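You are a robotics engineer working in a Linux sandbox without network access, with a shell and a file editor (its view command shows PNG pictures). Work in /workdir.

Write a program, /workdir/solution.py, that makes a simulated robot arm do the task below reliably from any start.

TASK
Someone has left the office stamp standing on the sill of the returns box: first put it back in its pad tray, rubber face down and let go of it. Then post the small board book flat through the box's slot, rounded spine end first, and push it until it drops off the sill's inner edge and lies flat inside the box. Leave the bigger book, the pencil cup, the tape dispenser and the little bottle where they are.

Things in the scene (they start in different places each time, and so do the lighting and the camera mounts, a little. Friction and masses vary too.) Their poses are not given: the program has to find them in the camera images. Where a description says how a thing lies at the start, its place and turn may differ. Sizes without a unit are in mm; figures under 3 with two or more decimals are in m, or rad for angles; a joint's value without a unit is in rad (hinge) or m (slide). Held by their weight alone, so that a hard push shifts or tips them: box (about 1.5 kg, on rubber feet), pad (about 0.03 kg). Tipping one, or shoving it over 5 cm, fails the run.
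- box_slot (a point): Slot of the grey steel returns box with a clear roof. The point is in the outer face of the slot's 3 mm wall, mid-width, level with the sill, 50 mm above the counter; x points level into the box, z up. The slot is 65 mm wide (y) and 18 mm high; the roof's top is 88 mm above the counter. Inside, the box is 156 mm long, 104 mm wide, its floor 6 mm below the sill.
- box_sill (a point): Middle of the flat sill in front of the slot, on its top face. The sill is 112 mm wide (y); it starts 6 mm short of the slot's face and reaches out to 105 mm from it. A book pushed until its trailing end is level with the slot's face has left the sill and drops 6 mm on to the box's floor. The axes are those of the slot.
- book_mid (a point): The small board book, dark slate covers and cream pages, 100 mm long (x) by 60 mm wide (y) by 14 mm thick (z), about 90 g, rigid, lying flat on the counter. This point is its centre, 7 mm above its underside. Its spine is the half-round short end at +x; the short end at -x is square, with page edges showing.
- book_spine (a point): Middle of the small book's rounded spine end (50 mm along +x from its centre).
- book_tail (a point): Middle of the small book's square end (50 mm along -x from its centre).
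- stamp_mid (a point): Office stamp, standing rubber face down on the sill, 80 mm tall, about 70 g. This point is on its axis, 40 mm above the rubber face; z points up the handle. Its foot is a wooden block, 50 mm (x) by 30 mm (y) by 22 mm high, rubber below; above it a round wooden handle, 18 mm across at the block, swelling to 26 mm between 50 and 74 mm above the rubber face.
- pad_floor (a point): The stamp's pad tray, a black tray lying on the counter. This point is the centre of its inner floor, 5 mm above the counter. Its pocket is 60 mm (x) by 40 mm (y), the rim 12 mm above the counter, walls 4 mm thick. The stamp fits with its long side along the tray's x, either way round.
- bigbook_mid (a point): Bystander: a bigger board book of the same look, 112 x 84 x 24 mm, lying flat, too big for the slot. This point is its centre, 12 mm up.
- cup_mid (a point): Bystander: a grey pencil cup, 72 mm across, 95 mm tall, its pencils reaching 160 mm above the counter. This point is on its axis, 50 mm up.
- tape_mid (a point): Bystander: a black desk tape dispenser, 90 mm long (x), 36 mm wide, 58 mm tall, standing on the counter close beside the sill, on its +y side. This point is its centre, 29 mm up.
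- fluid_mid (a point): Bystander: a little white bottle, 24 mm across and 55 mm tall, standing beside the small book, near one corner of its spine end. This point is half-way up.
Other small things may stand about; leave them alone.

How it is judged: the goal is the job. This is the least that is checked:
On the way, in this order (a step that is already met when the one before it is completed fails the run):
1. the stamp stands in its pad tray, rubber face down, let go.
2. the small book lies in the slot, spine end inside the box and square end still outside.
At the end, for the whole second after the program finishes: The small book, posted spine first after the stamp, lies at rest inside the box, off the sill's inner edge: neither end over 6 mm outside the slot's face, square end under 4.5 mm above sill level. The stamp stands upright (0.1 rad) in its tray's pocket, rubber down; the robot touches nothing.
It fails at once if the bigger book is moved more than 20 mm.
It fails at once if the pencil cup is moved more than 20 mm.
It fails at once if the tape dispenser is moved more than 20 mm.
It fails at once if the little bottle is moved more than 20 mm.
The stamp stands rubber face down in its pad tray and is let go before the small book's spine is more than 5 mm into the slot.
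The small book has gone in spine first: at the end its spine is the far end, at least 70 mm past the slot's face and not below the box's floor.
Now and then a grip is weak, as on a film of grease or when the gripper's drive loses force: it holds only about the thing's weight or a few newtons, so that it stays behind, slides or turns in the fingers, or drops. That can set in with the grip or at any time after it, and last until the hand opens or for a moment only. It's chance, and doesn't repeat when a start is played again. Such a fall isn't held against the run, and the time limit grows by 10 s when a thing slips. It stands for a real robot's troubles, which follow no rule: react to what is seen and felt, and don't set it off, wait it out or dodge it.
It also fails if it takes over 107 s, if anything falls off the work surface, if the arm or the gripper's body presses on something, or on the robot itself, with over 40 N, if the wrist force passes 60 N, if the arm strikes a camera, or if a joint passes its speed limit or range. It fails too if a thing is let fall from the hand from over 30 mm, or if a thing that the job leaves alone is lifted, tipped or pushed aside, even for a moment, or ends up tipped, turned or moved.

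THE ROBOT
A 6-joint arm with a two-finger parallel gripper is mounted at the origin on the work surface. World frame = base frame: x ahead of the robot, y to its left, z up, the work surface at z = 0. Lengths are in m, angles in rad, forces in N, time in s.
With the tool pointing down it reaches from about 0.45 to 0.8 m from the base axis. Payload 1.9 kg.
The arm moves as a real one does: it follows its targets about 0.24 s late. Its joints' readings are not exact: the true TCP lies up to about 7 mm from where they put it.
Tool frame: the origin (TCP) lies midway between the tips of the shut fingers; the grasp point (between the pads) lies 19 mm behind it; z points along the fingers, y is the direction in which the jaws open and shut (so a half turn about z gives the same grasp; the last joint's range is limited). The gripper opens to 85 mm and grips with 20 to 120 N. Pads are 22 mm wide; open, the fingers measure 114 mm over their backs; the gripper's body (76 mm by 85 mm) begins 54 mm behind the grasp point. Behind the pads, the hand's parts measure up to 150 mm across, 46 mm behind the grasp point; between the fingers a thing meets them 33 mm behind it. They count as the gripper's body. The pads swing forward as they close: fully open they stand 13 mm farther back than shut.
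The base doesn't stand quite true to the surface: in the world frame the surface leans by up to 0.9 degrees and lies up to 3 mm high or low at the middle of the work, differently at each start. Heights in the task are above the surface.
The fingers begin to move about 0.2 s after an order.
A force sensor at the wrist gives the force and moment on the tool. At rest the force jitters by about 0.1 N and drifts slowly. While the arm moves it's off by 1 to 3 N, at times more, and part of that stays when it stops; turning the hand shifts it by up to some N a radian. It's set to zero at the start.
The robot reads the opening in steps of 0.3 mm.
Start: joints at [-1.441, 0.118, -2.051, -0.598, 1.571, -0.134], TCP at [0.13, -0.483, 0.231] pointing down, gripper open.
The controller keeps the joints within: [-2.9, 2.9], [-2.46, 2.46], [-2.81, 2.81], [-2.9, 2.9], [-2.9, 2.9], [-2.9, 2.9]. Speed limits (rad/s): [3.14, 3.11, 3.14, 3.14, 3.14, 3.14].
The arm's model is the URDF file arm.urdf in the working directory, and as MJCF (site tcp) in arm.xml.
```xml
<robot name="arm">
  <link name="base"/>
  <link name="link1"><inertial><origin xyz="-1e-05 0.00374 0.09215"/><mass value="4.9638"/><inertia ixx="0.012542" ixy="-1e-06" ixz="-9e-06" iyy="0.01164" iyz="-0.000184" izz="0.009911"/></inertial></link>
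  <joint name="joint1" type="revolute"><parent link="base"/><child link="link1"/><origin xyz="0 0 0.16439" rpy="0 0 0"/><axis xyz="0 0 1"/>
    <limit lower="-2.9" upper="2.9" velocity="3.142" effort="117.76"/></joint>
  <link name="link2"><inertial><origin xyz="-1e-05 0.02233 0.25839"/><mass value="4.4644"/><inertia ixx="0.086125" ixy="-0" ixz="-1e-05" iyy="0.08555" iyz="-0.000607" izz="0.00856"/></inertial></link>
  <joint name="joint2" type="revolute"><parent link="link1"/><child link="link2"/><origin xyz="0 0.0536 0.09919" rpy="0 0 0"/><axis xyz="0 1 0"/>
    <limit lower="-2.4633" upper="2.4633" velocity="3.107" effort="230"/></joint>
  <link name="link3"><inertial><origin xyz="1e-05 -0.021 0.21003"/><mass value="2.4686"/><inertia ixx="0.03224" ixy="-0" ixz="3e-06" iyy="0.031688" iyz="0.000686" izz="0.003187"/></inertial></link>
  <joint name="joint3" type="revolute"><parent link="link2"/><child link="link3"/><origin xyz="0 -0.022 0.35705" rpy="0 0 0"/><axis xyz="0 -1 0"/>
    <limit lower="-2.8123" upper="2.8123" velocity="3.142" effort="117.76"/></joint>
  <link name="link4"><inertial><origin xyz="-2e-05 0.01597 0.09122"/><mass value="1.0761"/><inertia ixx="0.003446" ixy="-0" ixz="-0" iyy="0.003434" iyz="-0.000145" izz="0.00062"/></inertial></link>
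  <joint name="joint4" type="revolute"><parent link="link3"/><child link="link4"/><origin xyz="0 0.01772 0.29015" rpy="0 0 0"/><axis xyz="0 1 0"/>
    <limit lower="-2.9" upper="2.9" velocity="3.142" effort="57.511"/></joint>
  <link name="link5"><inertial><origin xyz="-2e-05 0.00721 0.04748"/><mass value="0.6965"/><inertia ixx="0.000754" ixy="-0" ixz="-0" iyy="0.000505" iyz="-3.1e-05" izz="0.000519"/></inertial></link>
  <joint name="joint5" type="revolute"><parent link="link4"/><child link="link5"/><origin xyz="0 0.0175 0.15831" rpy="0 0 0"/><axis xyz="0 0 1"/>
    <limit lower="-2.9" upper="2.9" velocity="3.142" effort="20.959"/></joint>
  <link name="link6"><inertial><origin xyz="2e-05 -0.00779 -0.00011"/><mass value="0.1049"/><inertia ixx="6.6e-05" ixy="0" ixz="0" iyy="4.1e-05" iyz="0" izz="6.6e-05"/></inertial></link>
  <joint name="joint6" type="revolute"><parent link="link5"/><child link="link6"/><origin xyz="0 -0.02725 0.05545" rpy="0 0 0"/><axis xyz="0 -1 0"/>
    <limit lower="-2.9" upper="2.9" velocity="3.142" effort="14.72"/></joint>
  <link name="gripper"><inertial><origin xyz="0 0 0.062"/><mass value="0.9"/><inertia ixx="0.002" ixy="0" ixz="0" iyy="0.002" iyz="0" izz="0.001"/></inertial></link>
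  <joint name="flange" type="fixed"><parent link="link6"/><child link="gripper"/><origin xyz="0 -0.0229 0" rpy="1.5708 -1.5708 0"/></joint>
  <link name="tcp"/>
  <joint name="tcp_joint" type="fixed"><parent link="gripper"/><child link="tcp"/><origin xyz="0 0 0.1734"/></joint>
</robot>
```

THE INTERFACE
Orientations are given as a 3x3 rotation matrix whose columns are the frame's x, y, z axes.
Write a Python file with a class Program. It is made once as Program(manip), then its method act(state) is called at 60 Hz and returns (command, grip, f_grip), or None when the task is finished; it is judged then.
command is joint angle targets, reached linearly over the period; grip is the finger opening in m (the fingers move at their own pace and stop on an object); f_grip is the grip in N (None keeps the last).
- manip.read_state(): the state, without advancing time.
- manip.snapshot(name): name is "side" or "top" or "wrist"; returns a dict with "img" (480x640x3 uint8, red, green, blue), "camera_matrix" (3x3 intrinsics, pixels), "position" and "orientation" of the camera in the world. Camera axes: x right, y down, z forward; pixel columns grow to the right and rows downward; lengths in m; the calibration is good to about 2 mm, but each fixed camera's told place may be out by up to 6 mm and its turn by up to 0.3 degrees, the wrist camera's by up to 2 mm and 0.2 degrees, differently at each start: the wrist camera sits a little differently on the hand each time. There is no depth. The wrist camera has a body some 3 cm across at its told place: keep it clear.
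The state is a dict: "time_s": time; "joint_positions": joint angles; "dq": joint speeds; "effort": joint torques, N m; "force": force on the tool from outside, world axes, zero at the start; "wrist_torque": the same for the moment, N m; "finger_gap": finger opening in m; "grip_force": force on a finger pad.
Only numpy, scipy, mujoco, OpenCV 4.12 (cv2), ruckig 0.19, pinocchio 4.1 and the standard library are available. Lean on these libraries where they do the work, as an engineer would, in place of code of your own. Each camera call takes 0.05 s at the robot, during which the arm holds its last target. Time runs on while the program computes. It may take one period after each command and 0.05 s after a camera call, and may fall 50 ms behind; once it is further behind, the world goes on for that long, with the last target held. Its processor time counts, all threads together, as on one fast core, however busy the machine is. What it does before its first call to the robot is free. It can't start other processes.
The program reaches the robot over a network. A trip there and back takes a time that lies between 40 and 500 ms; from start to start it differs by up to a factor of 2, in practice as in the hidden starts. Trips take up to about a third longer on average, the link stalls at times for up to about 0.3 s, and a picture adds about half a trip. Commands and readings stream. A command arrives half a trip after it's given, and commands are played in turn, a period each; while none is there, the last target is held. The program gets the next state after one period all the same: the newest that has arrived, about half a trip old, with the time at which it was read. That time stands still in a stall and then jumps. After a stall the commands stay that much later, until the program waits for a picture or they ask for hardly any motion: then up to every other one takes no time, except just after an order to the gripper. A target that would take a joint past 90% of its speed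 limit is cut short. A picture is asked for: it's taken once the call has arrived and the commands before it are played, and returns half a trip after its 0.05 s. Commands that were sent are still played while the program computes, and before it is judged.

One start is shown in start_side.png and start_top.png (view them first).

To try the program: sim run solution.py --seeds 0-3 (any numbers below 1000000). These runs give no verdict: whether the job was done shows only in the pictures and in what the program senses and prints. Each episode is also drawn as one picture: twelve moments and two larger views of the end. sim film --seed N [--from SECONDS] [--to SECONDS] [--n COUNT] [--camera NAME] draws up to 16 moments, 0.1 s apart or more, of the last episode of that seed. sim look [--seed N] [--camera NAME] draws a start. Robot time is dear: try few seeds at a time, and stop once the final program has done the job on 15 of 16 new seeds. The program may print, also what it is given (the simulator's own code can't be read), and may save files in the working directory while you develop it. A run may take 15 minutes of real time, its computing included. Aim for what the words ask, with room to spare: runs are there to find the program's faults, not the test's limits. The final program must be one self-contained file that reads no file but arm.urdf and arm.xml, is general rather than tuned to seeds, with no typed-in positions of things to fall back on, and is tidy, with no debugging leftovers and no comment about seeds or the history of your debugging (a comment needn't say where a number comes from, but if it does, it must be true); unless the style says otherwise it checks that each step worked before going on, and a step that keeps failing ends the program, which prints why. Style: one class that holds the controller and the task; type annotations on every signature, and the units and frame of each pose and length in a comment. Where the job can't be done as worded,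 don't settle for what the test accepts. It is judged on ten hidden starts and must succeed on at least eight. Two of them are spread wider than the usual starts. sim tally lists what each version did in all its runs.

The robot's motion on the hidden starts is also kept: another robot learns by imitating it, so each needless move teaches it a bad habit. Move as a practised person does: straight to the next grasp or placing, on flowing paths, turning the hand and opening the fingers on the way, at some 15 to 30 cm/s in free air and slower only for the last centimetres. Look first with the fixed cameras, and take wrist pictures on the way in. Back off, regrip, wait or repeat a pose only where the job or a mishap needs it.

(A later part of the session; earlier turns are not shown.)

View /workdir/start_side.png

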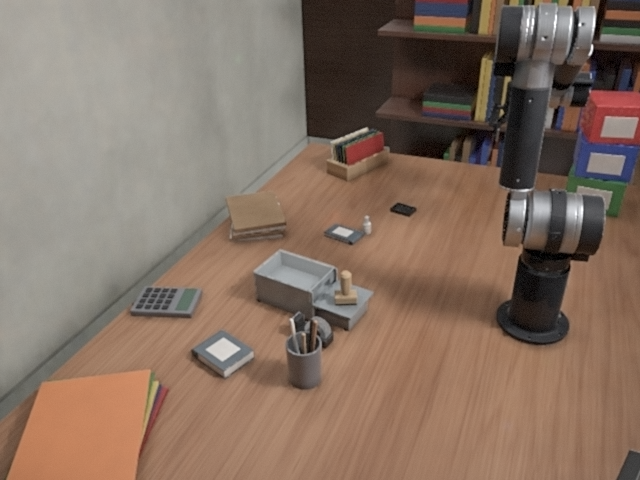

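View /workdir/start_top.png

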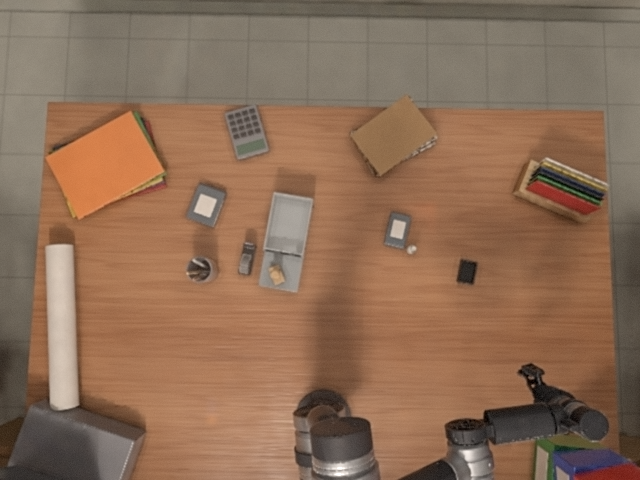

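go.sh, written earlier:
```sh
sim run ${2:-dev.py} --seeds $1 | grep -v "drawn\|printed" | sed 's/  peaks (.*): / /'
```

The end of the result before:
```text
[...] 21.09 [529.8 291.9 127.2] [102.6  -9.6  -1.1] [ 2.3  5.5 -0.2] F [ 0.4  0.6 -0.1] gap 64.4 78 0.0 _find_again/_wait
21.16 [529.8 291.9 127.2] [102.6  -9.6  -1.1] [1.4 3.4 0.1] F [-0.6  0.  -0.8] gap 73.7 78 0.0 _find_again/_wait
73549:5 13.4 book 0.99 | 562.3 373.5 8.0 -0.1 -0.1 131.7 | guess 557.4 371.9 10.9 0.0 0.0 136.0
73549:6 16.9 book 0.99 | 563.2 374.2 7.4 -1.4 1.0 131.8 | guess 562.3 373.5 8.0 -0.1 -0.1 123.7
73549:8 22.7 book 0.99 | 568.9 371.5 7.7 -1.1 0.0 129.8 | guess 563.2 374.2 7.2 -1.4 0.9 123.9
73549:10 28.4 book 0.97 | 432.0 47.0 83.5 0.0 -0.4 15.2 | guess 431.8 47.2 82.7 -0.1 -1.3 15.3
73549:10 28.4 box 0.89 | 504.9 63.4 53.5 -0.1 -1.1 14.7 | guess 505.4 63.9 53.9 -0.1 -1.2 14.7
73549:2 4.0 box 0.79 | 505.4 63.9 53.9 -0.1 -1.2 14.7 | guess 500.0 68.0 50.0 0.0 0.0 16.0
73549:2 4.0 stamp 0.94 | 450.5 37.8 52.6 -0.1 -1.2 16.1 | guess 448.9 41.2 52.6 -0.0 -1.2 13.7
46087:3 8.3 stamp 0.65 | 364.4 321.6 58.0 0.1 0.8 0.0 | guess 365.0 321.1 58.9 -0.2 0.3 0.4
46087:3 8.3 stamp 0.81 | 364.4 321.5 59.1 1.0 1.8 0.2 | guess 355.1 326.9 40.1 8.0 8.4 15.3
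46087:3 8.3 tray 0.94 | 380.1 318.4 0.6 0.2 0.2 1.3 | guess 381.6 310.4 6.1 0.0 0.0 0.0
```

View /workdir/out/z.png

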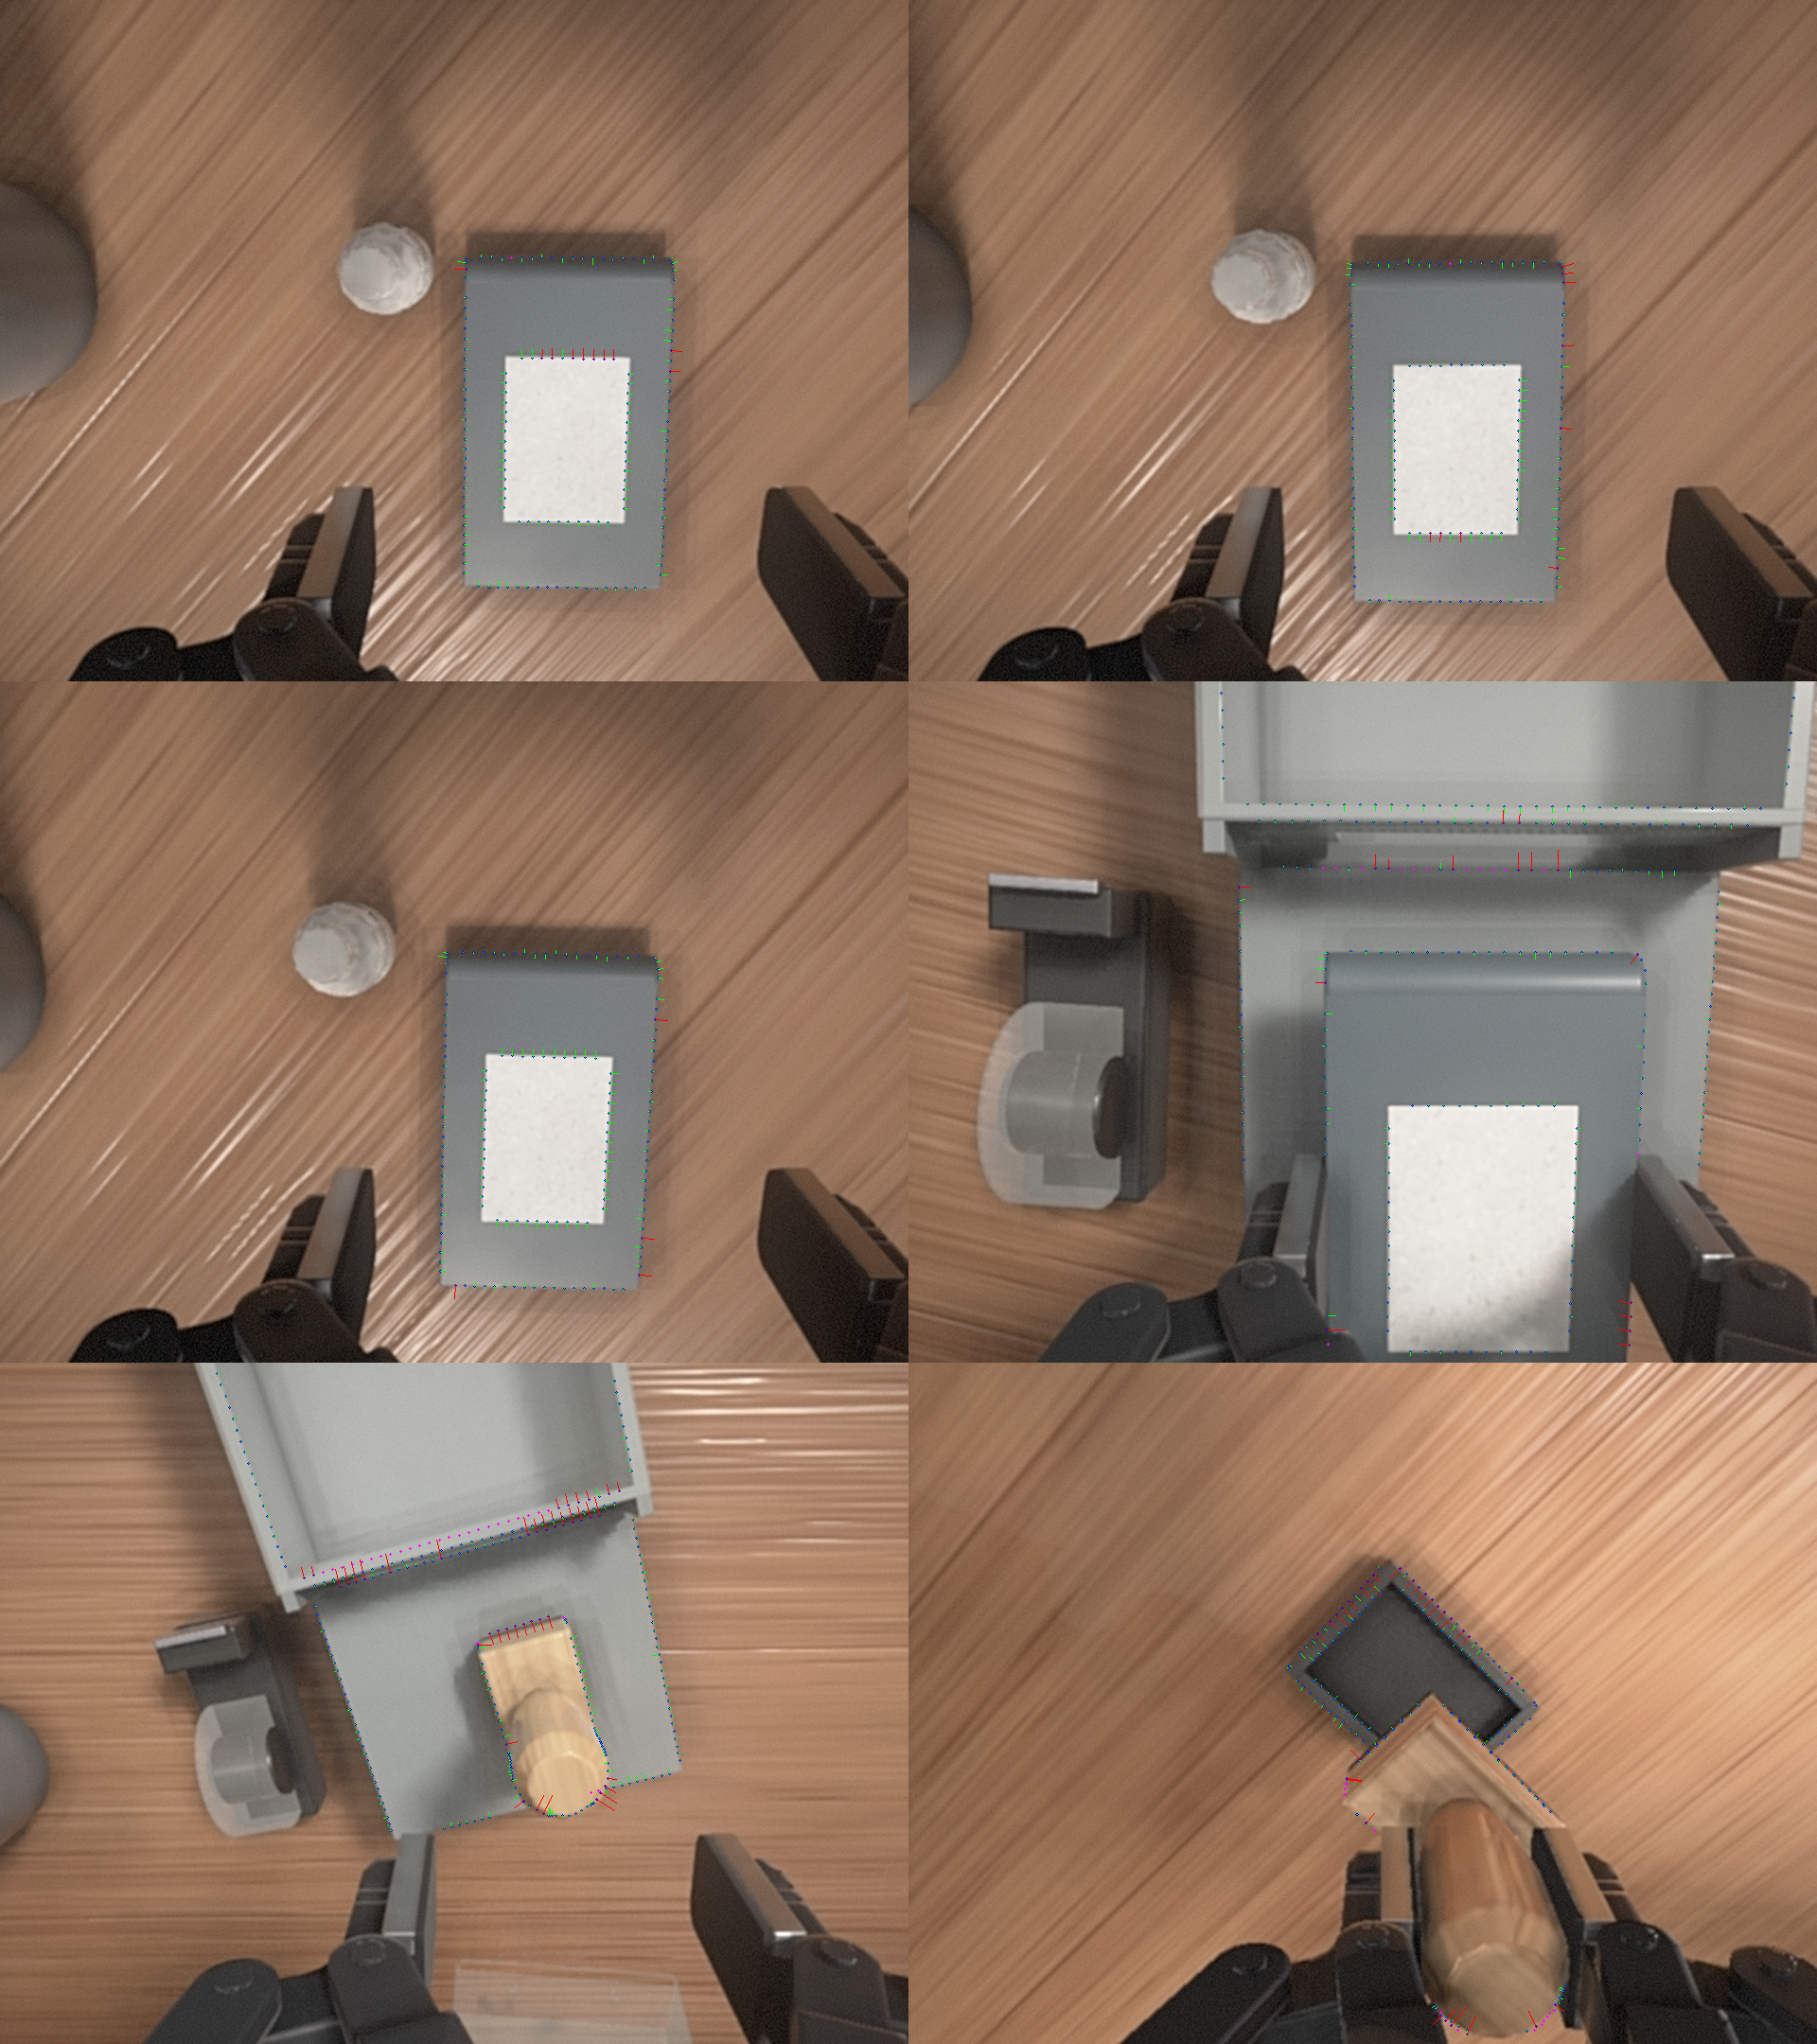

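```bash
cd /workdir && cat -n solution.py | sed -n 1,520p
```

```bash
cd /workdir && cat -n solution.py | sed -n 520,1100p
```

```bash
cd /workdir && cat dev.py go.sh ed.py; sim tally; sim --help
```

```text
     1	"""Put the stamp back in its pad tray, then post the small book through the box's slot.
     2	
     3	The top camera gives a rough place for everything. On the way in to each grasp or placing, a wrist
     4	picture gives the exact pose relative to the hand, by fitting the thing's known edges to it.
     5	
     6	Lengths are in m, angles in rad, forces in N and times in s, unless a comment says otherwise.
     7	The world frame is the robot's base frame, as the joint readings put it.
     8	A pose is a 4x4 matrix; it is in the world frame unless a comment names another.
     9	Hand coordinates are the TCP's (x, y, z, yaw, pitch, roll) in the world, with zero pitch and roll
    10	for a hand that points down. A path is an array of them.
    11	The things' frames (z up when they rest as they should):
    12	  box    the slot's outer face, mid-width, at sill level; x into the box
    13	  book   its centre; x towards the spine
    14	  stamp  the middle of the rubber face; x along the foot
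    15	  tray   the middle of the pocket's floor; x along the pocket
    16	  others on the counter under the thing's middle; x along its length
    17	"""
    18	from __future__ import annotations
    19	
    20	from collections.abc import Callable, Generator, Iterator, Sequence
    21	from itertools import accumulate, product
    22	from typing import Any
    23	
    24	import cv2
    25	import mujoco
    26	import numpy as np
    27	import ruckig
    28	from scipy import fft
    29	from scipy.interpolate import BPoly, make_interp_spline
    30	from scipy.spatial import ConvexHull
    31	from scipy.spatial.transform import Rotation
    32	
    33	Array = np.ndarray
    34	Record = dict[str, Any]
    35	Steps = Iterator[None]  # yields once per control period
    36	# How a part differs from its surroundings: in brightness, in warmth (red minus blue) and in
    37	# yellowness, then the weight that an edge of any other colouring still gets.
    38	Contrast = tuple[float, float, float, float]
    39	# Doubt in a pose, in world axes: sideways (m), in height (m), in tilt (rad), in yaw (rad).
    40	Spread = tuple[float, float, float, float]
    41	# A rounded rectangle in a thing's frame, mm: least x, greatest x, half width, added radius.
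    42	Footprint = tuple[float, float, float, float]
    43	
    44	MM = 1e-3
    45	PERIOD = 1 / 60
    46	UP = np.eye(6)[2]  # a rise of 1 m in hand coordinates
    47	DOWN = np.diag([1.0, -1.0, -1.0])  # tool axes in the world for a hand that points down at zero yaw
    48	
    49	SPEED, CREEP = 0.28, 0.03  # m/s, in free air and at the end of an approach
    50	ACCELERATION, JERK = 0.7, 5.0  # m/s^2, m/s^3
    51	TURN_RADIUS = 0.17  # m of path that a turn of 1 rad, of the hand or of any joint, counts for
    52	TWIST_LIMIT = 2.87  # rad, the range used of the last joint
    53	WRIST_LENGTH, LINK_LENGTH, ARM_OFFSET = 0.2236, 0.2138, 0.0668  # m: TCP to joint 5, on to joint 4; sideways
    54	NEAREST = 0.39  # m from the base axis; with the wrist any nearer, the elbow folds close to its limit
    55	STICKING, STICKING_TIME = 0.0018, 0.35  # rad by which friction holds the first joint back; s until the servo makes it up
    56	MARGIN = 0.025  # m, kept from things when travelling
    57	GRIP_FORCE, WEAK_GRIP, BUMP_FORCE = 25.0, 10.0, 12.0  # N
    58	TRIES = 5
    59	
    60	LEAN = np.radians(10)  # the fingertips lead by this much, so that they reach the slot before the knuckles
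    61	TIP_HEIGHT = 0.0025  # m, of the fingertips above the surface that a thing lies on
    62	STAMP_GRIP_HEIGHT = 0.038  # m, of the TCP above the rubber face
    63	WIDTH = {"stamp": 0.0255, "book": 0.06}  # m, where gripped
    64	OPENING = {"stamp": 0.054, "book": 0.078}  # m, of the fingers on the way to a grasp
    65	BOOK_WAIT = -0.027  # m, x of the spine in the box's frame while the book is measured before the slot
    66	PUSH_OPENING = 0.036  # m; two fingertips keep the book straight
    67	
    68	CELL = 0.004  # m, a cell of the plan view
    69	LEAST_EDGE = 15.0  # squared grey levels per pixel; weaker edges are mostly wood grain
    70	GOOD_FIT, LEAST_FIT = 0.75, 0.55  # shares of a thing's edge points that are found in the picture
    71	
    72	# What each thing looks like from above: footprints, each with (greyness, log brightness) against its surroundings.
    73	LOOKS = {
    74	    "box": [((-105, 163, 56, 0), (1.0, 0.0))],
    75	    "stamp": [((-25, 25, 15, 0), (-0.8, 0.2))],
    76	    "tape": [((-45, 45, 18, 0), (0.6, -0.6))],
    77	    "bigbook": [((-56, 56, 42, 0), (1.0, -0.2)), ((-28, 28, 25, 0), (1.0, 0.45))],
    78	    "book": [((-50, 50, 30, 0), (1.0, -0.2)), ((-29, 21, 18, 0), (1.0, 0.45))],
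    79	    "bottle": [((0, 0, 0, 13), (0.8, 0.3))],
    80	    "tray": [((-34, 34, 24, 0), (0.5, -0.9))],
    81	    "cup": [((0, 0, 0, 39), (0.8, -0.2)), ((0, 0, 0, 28), (0.6, -0.7))],
    82	}
    83	# The room each thing takes: footprints, each with the height of its top in the thing's frame, mm.
    84	COLUMNS = {
    85	    "counter": [((0, 0, 0, 2000), 0)],
    86	    "base": [((0, 0, 0, 80), 340)],
    87	    "box": [((-105, -6, 56, 0), 0), ((-6, 163, 56, 0), 38)],
    88	    "stamp": [((-25, 25, 15, 0), 22), ((0, 0, 0, 13), 80)],
    89	    "tape": [((-45, 45, 18, 0), 58)],
    90	    "bigbook": [((-56, 56, 42, 0), 24)],
    91	    "book": [((-50, 50, 30, 0), 7)],
    92	    "bottle": [((0, 0, 0, 12), 55)],
    93	    "tray": [((-34, 34, 24, 0), 7)],
    94	    "cup": [((0, 0, 0, 42), 160)],
    95	}
    96	# Points that keep a carried thing clear, in its own frame, mm. The stamp has room to slide down.
    97	CARRIED = {
    98	    "book": np.array(list(product((-50, -25, 0, 25, 50), (-30, 0, 30), (-7,)))),
    99	    "stamp": np.array([*product((-25, 0, 25), (-15, 15), (-10,)), (0, 0, 80)]),
   100	}
   101	# How a thing can move in the fingers: the pivot's distance behind the TCP (m), how far it may
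   102	# sink (m), pitch about the jaws' axis (rad) and turn about the fingers' axis (rad).
   103	SLIPS = {
   104	    "book": (0.01, (0, 0.004, 0.008), np.arange(-0.6, 0.61, 0.1), (0,)),
   105	    "stamp": (0.02, np.arange(0, 0.037, 0.004), np.arange(-0.2, 0.21, 0.1), (-0.25, 0, 0.25)),
   106	}
   107	
   108	
   109	class Program:
   110	    """The controller and the task. A step that goes wrong raises RuntimeError and is tried again."""
   111	
   112	    def __init__(self, manip: Any) -> None:
   113	        self.arm = mujoco.MjModel.from_xml_path("arm.xml")
   114	        self.arm_data = mujoco.MjData(self.arm)
   115	        self.shapes = self._build_shapes()
   116	        self.manip = manip
   117	        self.state = manip.read_state()
   118	        self.joints = self.state["joint_positions"].copy()  # commanded, rad
   119	        self.target = self._coordinates(self._forward(self.joints))  # commanded, hand coordinates
   120	        self.last_bearing = self.joints[0]  # the first joint's last target, rad
   121	        self.swing = self.settled_swing = 0.0  # the way it last turned, -1 to 1, and the same smoothed
   122	        self.opening = 0.085  # commanded, m
   123	        self.poses = {"base": np.eye(4), "counter": np.eye(4)}  # where things were last seen or put
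   124	        self.box_measured = False
   125	        self.held: str | None = None
   126	        self.in_hand = np.eye(4)  # pose of the held thing in the tool frame
   127	        self.touched = np.eye(4)  # the tool pose at the last grasp or release
   128	        self.grip_failing = False
   129	        self.dropped_at: Array | None = None  # world position of the hand when it lost a thing
   130	        self.free_force = np.zeros(3)  # the wrist sensor's reading in free air, world axes
   131	        self.told_mount = self.mount = np.eye(4)  # wrist camera in the tool frame, as told and as measured
   132	        self.steps = self._task()
   133	
   134	    def act(self, state: Record) -> tuple[Array, float, float] | None:
   135	        self.state = state
   136	        try:
   137	            next(self.steps)
   138	        except StopIteration:
   139	            return None
   140	        except RuntimeError as reason:
   141	            print(f"Stopped: {reason}.")
   142	            return None
   143	        return self._ease_first_joint(), self.opening, GRIP_FORCE
   144	
   145	    # ---- The task ----
   146	
   147	    def _task(self) -> Steps:
   148	        self._survey()
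   149	        self._calibrate_mount()
   150	        yield from self._persist("stamp", self._return_stamp)
   151	        yield from self._persist("book", self._post_book)
   152	        print("Done: the stamp stands in its tray and the book lies in the box.")
   153	
   154	    def _persist(self, name: str, job: Callable[[], Steps]) -> Steps:
   155	        """Do the job on a thing. After a mishap, find the thing again if need be and go on from there."""
   156	        for attempt in range(TRIES):
   157	            try:
   158	                if self.grip_failing:
   159	                    yield from self._put_back()
   160	                if attempt and not self.held and not (yield from self._find_again(name)):
   161	                    break
   162	                yield from job()
   163	                return
   164	            except RuntimeError as mishap:
   165	                print(f"At {self.state['time_s']:.1f} s: {mishap}.")
   166	        else:
   167	            raise RuntimeError(f"the {name} is not in its place after {TRIES} tries")
   168	        raise RuntimeError(f"the {name} is nowhere to be seen")
   169	
   170	    def _return_stamp(self) -> Steps:
   171	        if not self.held:
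   172	            if self._stamp_in_tray():
   173	                return
   174	            if self.poses["stamp"][2, 2] < 0.7:
   175	                yield from self._stand_stamp_up()
   176	            yield from self._pick_stamp()
   177	        yield from self._place_stamp()
   178	
   179	    def _post_book(self) -> Steps:
   180	        if not self.held and self._book_in_slot():
   181	            if self._book_posted():
   182	                return
   183	            yield from self._travel(self._pusher(self._book_end(-1) - [0.01, 0, 0], 0.03), opening=PUSH_OPENING)
   184	            yield from self._glide([self._pusher(self._book_end(-1) - [0.01, 0, 0], 0.002)], 0.1)
   185	        else:
   186	            if not self.held:
   187	                yield from self._pick_book()
   188	            yield from self._bring_book()
   189	            if not self._can_insert():
   190	                yield from self._rest_book()
   191	                yield from self._pick_book()
   192	                yield from self._bring_book()
   193	            yield from self._insert_book()
   194	        yield from self._push_book()
   195	
   196	    # ---- The stamp ----
   197	
   198	    def _pick_stamp(self) -> Steps:
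   199	        grip = self._choose_stamp_grip()
   200	        yield from self._travel(self._shifted(self.poses["stamp"] @ grip, 0.072), opening=OPENING["stamp"])
   201	        yield from self._wait(0.08)
   202	        view = self._picture("wrist")
   203	        spread = (0.01, 0.003, 0.02, 0.2)
   204	        if not self.box_measured:
   205	            self._measure_box(view)
   206	            spread = (0.01, 0.0003, 0.002, 0.2)  # the sill gives the stamp's height and tilt
   207	        self._locate(view, "stamp", self._turned(self.poses["stamp"], range(-18, 19, 6)), spread)
   208	        grasp = self.poses["stamp"] @ grip
   209	        yield from self._glide([self._shifted(grasp, 0.06), self._shifted(grasp, 0.04), grasp], 0.15, creep=0.008)
   210	        yield from self._grasp("stamp")
   211	
   212	    def _choose_stamp_grip(self) -> Array:
   213	        """Tool pose in the stamp's frame: across two flats of the handle, with little turning and room at both ends."""
   214	        book_yaw = self._coordinates(self.poses["book"] @ self._choose_book_grip())[3]
   215	        options = []
   216	        for turn, tray in product(np.radians(range(15, 360, 30)), self._turned(self.poses["tray"], (0, 180))):
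   217	            grip = self._pose([0, 0, STAMP_GRIP_HEIGHT], turn) @ self._leaning(0)
   218	            ends = np.array([self._coordinates(self.poses["stamp"] @ grip), self._coordinates(tray @ grip)])
   219	            pick_yaw, place_yaw = ends[:, 3]
   220	            turning = abs(pick_yaw - self.target[3]) + 1.3 * abs(place_yaw - pick_yaw) + abs(book_yaw - place_yaw)
   221	            askew = 0 if self.box_measured else (pick_yaw - self._yaw(self.poses["box"])) ** 2
   222	            crowding = np.maximum(MARGIN - self._clearance(ends, OPENING["stamp"], ("stamp",)), 0).sum()
   223	            strain = max(0, np.abs(self._twist(ends)).max() - 2.6)
   224	            options.append((turning + 1.5 * askew + 300 * crowding + 20 * strain, grip, tray))
   225	        _, grip, self.poses["tray"] = min(options, key=lambda option: option[0])
   226	        return grip
   227	
   228	    def _measure_box(self, view: Record) -> None:
   229	        """Locate the box, and correct the top camera's other findings by as much."""
   230	        rough = self.poses["box"]
   231	        self._locate(view, "box", self._turned(rough, (-4, 0, 4)), (0.02, 0.01, 0.01, 0.1), behind="stamp")
   232	        for name in self.poses.keys() - {"base", "box", "stamp"}:
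   233	            self.poses[name] = self._moved(self.poses[name], (self.poses["box"] - rough)[:3, 3])
   234	        self.poses["stamp"] = self.poses["box"] @ np.linalg.inv(rough) @ self.poses["stamp"]
   235	        self.box_measured = True
   236	
   237	    def _place_stamp(self) -> Steps:
   238	        hover = self._shifted(self.poses["tray"] @ np.linalg.inv(self.in_hand), 0.05, ahead=-0.022)
   239	        yield from self._travel(hover, rise=0.025)
   240	        yield from self._wait(0.08)
   241	        view = self._picture("wrist")
   242	        self._locate_held(view)
   243	        self._locate(view, "tray", self._turned(self.poses["tray"], (-5, 0, 5)), (0.02, 0.01, 0.01, 0.1), behind="stamp")
   244	        seat = self._shifted(self.poses["tray"] @ np.linalg.inv(self.in_hand), 0.0005)
   245	        yield from self._glide([self._shifted(seat, 0.035), self._shifted(seat, 0.025), seat], 0.1, creep=0.008, may_touch=True)
   246	        yield from self._release(OPENING["stamp"])
   247	        yield from self._wait(0.12)
   248	        self._locate(self._picture("wrist"), "stamp foot", [self.poses["stamp"]], (0.003, 0.001, 0.01, 0.05), reach=8)
   249	        if not self._stamp_in_tray():
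   250	            raise RuntimeError("the stamp is not seated in the tray")
   251	
   252	    def _stamp_in_tray(self) -> bool:
   253	        stamp = self._within("tray", "stamp")
   254	        corners = self._apply(stamp, self._block((-25, 25), (-15, 15), (0,)) * MM)  # in the tray's frame
   255	        return bool(stamp[2, 2] > np.cos(0.08) and (np.abs(corners) < [0.0315, 0.0215, 0.0045]).all())
< truncated lines 256-301 >
...] - pick[3]) + abs(pick[3] - self.target[3])) + 3 * (lean - np.pi / 4) ** 2)
   302	            options += [(cost, lean, side, stand, pick, place) for cost, stand, place in zip(costs, stands, places)
   303	                        if abs(place[4]) < 1.45 and abs(self._twist(place[None])[0]) < 2.8 and self._wrist_radius(self._tool(place)) > 0.5]
   304	        for _, lean, side, stand, pick, place in sorted(options, key=lambda option: option[0])[:60]:
   305	            if self._reachable([pick + 0.06 * UP, place + 0.06 * UP, place]):
   306	                return lean, side, stand
   307	        raise RuntimeError("the fallen stamp lies where the hand cannot stand it up")
   308	
   309	    # ---- The book ----
   310	
   311	    def _pick_book(self) -> Steps:
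   312	        grip = self._choose_book_grip()
   313	        hover = self._shifted(self.poses["book"] @ grip, 0.07)
   314	        yield from self._travel(hover, rise=0.03 * (self.target[2] < hover[2, 3] + 0.02), opening=OPENING["book"])
   315	        yield from self._wait(0.08)
   316	        expected = self.poses["book"]
   317	        self._locate(self._picture("wrist"), "book", self._turned(expected, (-4, 0, 4, 180)), (0.02, 0.01, 0.01, 0.1))
   318	        if self.poses["book"][:3, 0] @ expected[:3, 0] < 0:
   319	            raise RuntimeError("the book's spine is at its other end")
   320	        grasp = self.poses["book"] @ grip
   321	        yield from self._glide([self._shifted(grasp, 0.05), self._shifted(grasp, 0.03), grasp], 0.15, creep=0.008)
   322	        yield from self._grasp("book")
   323	
   324	    def _choose_book_grip(self) -> Array:
   325	        """Tool pose in the book's frame: across its middle with the camera over the spine, where room and wrist allow."""
   326	        on_sill = self.poses["box"] @ self._pose([BOOK_WAIT - 0.05, 0, 0])
   327	        options = []
   328	        for (turn, lean, cost), x in product(((0, LEAN, 0), (0, 0, 0.5), (np.pi, 0, 4)), (0, -0.012, -0.025, 0.02)):
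   329	            grip = self._pose([x, 0, -0.007], turn) @ self._fingertips(lean, WIDTH["book"])
   330	            pick = self._coordinates(self.poses["book"] @ grip)[None]
   331	            room = self._clearance(pick, OPENING["book"], ("book",), above=self.poses["book"][2, 3] + 0.003)
   332	            cramped = NEAREST - min(self._wrist_radius(book @ grip) for book in (self.poses["book"], on_sill))
   333	            beyond_wrist = abs(self._twist(pick)[0]) > TWIST_LIMIT - 1e-6
   334	            options.append((cost + 100 * abs(x) + 500 * np.maximum(0.012 - room, 0).sum() + 50 * max(cramped, 0)
   335	                            + 100 * beyond_wrist, grip))
   336	        return min(options, key=lambda option: option[0])[1]
   337	
   338	    def _carrying_book(self, spine: float, lift: float) -> Array:
   339	        """Tool pose that holds the book square to the slot, its spine at x and its underside at z of the box's frame."""
   340	        return self.poses["box"] @ self._pose([spine - 0.05, 0, 0.007 + lift]) @ np.linalg.inv(self.in_hand)
   341	
   342	    def _bring_book(self) -> Steps:
   343	        """Carry the book to just before the slot, and measure both in one picture."""
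   344	        hover = self._carrying_book(BOOK_WAIT, 0.02)
   345	        x, y, z = (np.linalg.inv(self.poses["box"]) @ self._tool(self.target) @ self.in_hand)[:3, 3]
   346	        if -0.11 < x < 0 and abs(y) < 0.03 and abs(z - 0.007) < 0.015:
   347	            yield from self._glide([self._carrying_book(BOOK_WAIT, 0.005)] * 2 + [hover], 0.1)
   348	        else:
   349	            yield from self._travel(hover, rise=0.03)
   350	        yield from self._wait(0.18)
   351	        view = self._picture("wrist")
   352	        self._locate_held(view)
   353	        self._refine_box(view, behind="book")
   354	
   355	    def _refine_box(self, view: Record, behind: str | None = None) -> None:
   356	        """Measure the box again from close by; if it shows badly, the earlier measurement stands."""
   357	        pose, support = self._best_fit(view, "box", [self.poses["box"]], (0.002, 0.002, 0.005, 0.01), behind, reach=20)
   358	        if support > LEAST_FIT:
   359	            self.poses["box"] = pose
   360	
   361	    def _can_insert(self) -> bool:
   362	        """Whether the book sits in the fingers so that they stay clear of the sill and of the box."""
   363	        tool = np.linalg.inv(self.in_hand)  # in the book's frame
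   364	        tips = self._apply(tool, self._block((-11, 11), (0,), (0,)) * MM - [0, 0, self._setback(WIDTH["book"])])
   365	        return bool(tool[0, 0] > 0.85 and tool[0, 2] > -0.05 and tips[:, 0].max() < 0.018 and tips[:, 2].min() > -0.007)
   366	
   367	    def _rest_book(self) -> Steps:
   368	        """Lay the book on the sill, as square as the wrist allows, to take it again."""
   369	        yield from self._glide([self._carrying_book(BOOK_WAIT, 0.001)], 0.06, creep=0.005, may_touch=True)
   370	        yield from self._release(OPENING["book"])
   371	
   372	    def _insert_book(self) -> Steps:
   373	        """Start the book into the slot, let go, and slide the fingers back behind it."""
   374	        if not self._can_insert():
   375	            raise RuntimeError("the book sits badly in the fingers")
   376	        lane = [self._carrying_book(spine, 0.0013) for spine in (BOOK_WAIT, -0.024, -0.02, -0.015, 0.02)]
   377	        yield from self._glide(lane, 0.06, creep=0.003)
   378	        yield from self._release(0.072)
   379	        yield from self._glide([self._pusher(self._book_end(-1) - [0.008, 0, 0], 0.002)], 0.15)
   380	        self.opening = PUSH_OPENING
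   381	        yield from self._wait(0.2)
   382	
   383	    def _push_book(self) -> Steps:
   384	        self._locate(self._picture("wrist"), "book", [self.poses["book"]], (0.005, 0.002, 0.02, 0.05), behind="box")
   385	        if not self._book_in_slot():
   386	            raise RuntimeError("the book is not in the slot")
   387	        face = np.zeros(3)  # the push ends at the slot's face, the origin of the box's frame
   388	        yield from self._glide([self._pusher(self._book_end(-1)), self._pusher(face)], 0.08, creep=0.008, may_touch=True)
   389	        yield from self._wait(0.2)
   390	        yield from self._glide([self._pusher(face - [0.015, 0, 0], lift) for lift in (0, 0.025)], 0.15)
   391	        yield from self._wait(0.25)
   392	        view = self._picture("wrist")
   393	        self._refine_box(view)
   394	        posted = [self.poses["box"] @ self._pose([0.05, 0, z]) for z in (0.001, 0.007)]
   395	        self._locate(view, "book label", posted, (0.01, 0.004, 0.01, 0.1), reach=60)
   396	        if not self._book_posted():
   397	            raise RuntimeError("the book has not dropped off the sill")
   398	
   399	    def _pusher(self, point: Array, lift: float = 0.0) -> Array:
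   400	        """Tool pose with the fingertips' front edges at the x and y of a point in the box's frame, just over the sill."""
   401	        spot = self.poses["box"] @ self._pose([point[0] - 0.011, point[1], lift])
   402	        lean = np.clip((np.linalg.norm(spot[:2, 3]) - NEAREST) / WRIST_LENGTH, -LEAN, LEAN)
   403	        return spot @ self._fingertips(lean, PUSH_OPENING)
   404	
   405	    def _book_end(self, end: int) -> Array:
   406	        """The middle of the spine (1) or of the square end (-1), in the box's frame."""
   407	        return self._apply(self._within("box", "book"), np.array([0.05 * end, 0, 0]))
   408	
   409	    def _book_in_slot(self) -> bool:
   410	        spine, tail = self._book_end(1), self._book_end(-1)
   411	        return bool(spine[0] > 0.003 and spine[0] - tail[0] > 0.09 and abs(spine[1]) < 0.025 and abs(spine[2]) < 0.018)
   412	
   413	    def _book_posted(self) -> bool:
   414	        x, y, z = self._book_end(-1)
   415	        return bool(-0.0045 < x < 0.06 and abs(y) < 0.03 and abs(z) < 0.0045)
   416	
   417	    # ---- Holding things, and finding them after a mishap ----
   418	
   419	    def _grasp(self, name: str) -> Steps:
   420	        """Close the fingers on a thing; if the grip feels weak, loosen them and close again."""
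   421	        self.touched = self._tool(self.target)
   422	        for _ in range(3):
   423	            self.opening, touching = 0.0, 0.0
   424	            for _ in range(round(1.6 / PERIOD)):
   425	                yield
   426	                spare = self.state["finger_gap"] - WIDTH[name]
   427	                touching += PERIOD * (spare < 0.002)
   428	                if abs(spare) < 0.005 and self.state["grip_force"] > 1.5 * WEAK_GRIP:
   429	                    self.held = name
   430	                    self.in_hand = np.linalg.inv(self.touched) @ self.poses[name]
   431	                    return
   432	                if spare < -0.005 or touching > 0.4:
   433	                    break
   434	            if abs(spare) > 0.005:
   435	                break
   436	            self.opening = OPENING[name]
   437	            yield from self._wait(0.7)
   438	        raise RuntimeError(f"the fingers get no firm hold of the {name}")
   439	
   440	    def _put_back(self) -> Steps:
   441	        """Lower a thing that is slipping on to the place it was just lifted from, and let go."""
   442	        self.grip_failing, rest = False, self.poses[self.held]
   443	        yield from self._wait(0.25)
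   444	        self._locate_held(self._picture("wrist"))
   445	        seat = self._shifted(self.touched, max((rest - self.touched @ self.in_hand)[2, 3], 0) + 0.001)
   446	        if np.linalg.norm(self.target[:2] - seat[:2, 3]) > 0.03:
   447	            yield from self._travel(self._shifted(seat, 0.03))
   448	        yield from self._glide([seat], 0.06, creep=0.008, may_touch=True)
   449	        yield from self._release(OPENING[self.held])
   450	
   451	    def _release(self, opening: float) -> Steps:
   452	        yield from self._wait(0.1)
   453	        self.touched = self._tool(self.target)
   454	        self.poses[self.held] = self.touched @ self.in_hand
   455	        self.held, self.opening = None, opening
   456	        yield from self._wait(0.3)
   457	
   458	    def _locate_held(self, view: Record) -> None:
   459	        """Measure the held thing's pose in the hand, where it may have sunk, pitched or turned."""
   460	        expected = view["tool"] @ self.in_hand
   461	        pose, support = self._fit(view, self.held, expected, (0.001, 0.0015, 0.015, 0.04))
   462	        if support < GOOD_FIT:
   463	            depth, *slips = SLIPS[self.held]
   464	            pivot = view["tool"] @ self._pose([0, 0, -depth])
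   465	            guesses = [self._moved(pivot @ self._frame(Rotation.from_euler("yz", [pitch, turn]).as_matrix(), [0, 0, 0])
   466	                                   @ np.linalg.inv(pivot) @ expected, -sunk * UP[:3]) for sunk, pitch, turn in product(*slips)]
   467	            other, other_support = self._best_fit(view, self.held, guesses, (0.002, 0.004, 0.06, 0.12), reach=4)
   468	            if other_support > support + 0.1:
   469	                pose, support = other, other_support
   470	        self.poses[self.held] = pose if support > LEAST_FIT else expected
   471	        self.in_hand = np.linalg.inv(view["tool"]) @ self.poses[self.held]
   472	
   473	    def _find_again(self, name: str) -> Generator[None, None, bool]:
   474	        """Open the hand and look for a thing: where it was last seen, then from above where it may have fallen."""
   475	        spot = self.poses[name][:3, 3] if self.dropped_at is None else self.dropped_at
   476	        self.opening, self.dropped_at = OPENING[name], None
   477	        yield from self._wait(0.3)
   478	        spread, pose, support = (0.01, 0.004, 0.1, 0.15), self.poses[name], 0.0
   479	        if max(np.linalg.norm((place - pose[:3, 3])[:2]) for place in (spot, self.touched[:3, 3])) < 0.09:
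   480	            yield from self._travel(self._shifted(self.touched, 0.07))
   481	            yield from self._wait(0.2)
   482	            part = "book label" if name == "book" and self._book_in_slot() else name
   483	            pose, support = self._best_fit(self._picture("wrist"), part, self._turned(pose, (0, -8, 8)), spread, reach=110)
   484	        for dx, dy in ((0, 0), (0, 0.12), (0, -0.12), (-0.1, 0), (0.1, 0)):
   485	            if support > GOOD_FIT:
   486	                break
   487	            centre = np.array([spot[0] + dx, spot[1] + dy, self.poses["counter"][2, 3]])
   488	            yield from self._travel(self._overlook(centre), rise=0.03 * (self.target[2] < 0.12))
   489	            yield from self._wait(0.3)
   490	            found = self._best_fit(self._picture("wrist"), name, self._resting_poses(name, centre), spread, reach=110)
   491	            pose, support = max((pose, support), found, key=lambda fit: fit[1])
   492	        self.poses[name] = pose
   493	        return support > (GOOD_FIT if name == "book" else LEAST_FIT)  # the bigger book is a near match
   494	
   495	    def _overlook(self, point: Array) -> Array:
   496	        """Tool pose that has the wrist camera look straight down on a world point, as far as the arm's reach allows."""
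   497	        bearing = np.arctan2(point[1], point[0])
   498	        yaw = np.clip(self.target[3], bearing - 2.3, bearing + 2.3)
   499	        camera = self._frame(self._pose([0, 0, 0], yaw - np.pi / 2)[:3, :3] @ DOWN, point + [0, 0, 0.37])
   500	        tool = self._shifted(camera @ np.linalg.inv(self.mount), 0, ahead=-0.02)
   501	        radius = self._wrist_radius(tool)
   502	        return self._moved(tool, (np.clip(radius, NEAREST, 0.75) - radius) * np.array([np.cos(bearing), np.sin(bearing), 0]))
   503	
   504	    def _resting_poses(self, name: str, point: Array) -> list[Array]:
   505	        """The ways a thing can rest at a world point of the counter, or on top of something near it."""
   506	        if name == "book":
   507	            rests = [self._pose([0, 0, 0.007])]
   508	        else:  # upright, or on a long or a short side of its foot and on its handle
   509	            rests = [np.eye(4), self._frame(Rotation.from_euler("x", 92, degrees=True).as_matrix(), [0, 0.04, 0.016]),
   510	                     self._frame(Rotation.from_euler("y", 103, degrees=True).as_matrix(), [-0.04, 0, 0.0293])]
   511	        levels = [point[2]]
   512	        for other in ("box", "bigbook"):
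   513	            x, y, _ = self._apply(np.linalg.inv(self.poses[other]), point) / MM
   514	            levels += [self.poses[other][2, 3] + top * MM for footprint, top in COLUMNS[other]
   515	                       if self._outside(footprint, x, y) < 100]
   516	        return [self._pose([*point[:2], level], yaw) @ rest
   517	                for level, yaw, rest in product(levels, np.radians(range(0, 360, 12)), rests)]
   518	
   519	    # ---- Motion ----
   520
```

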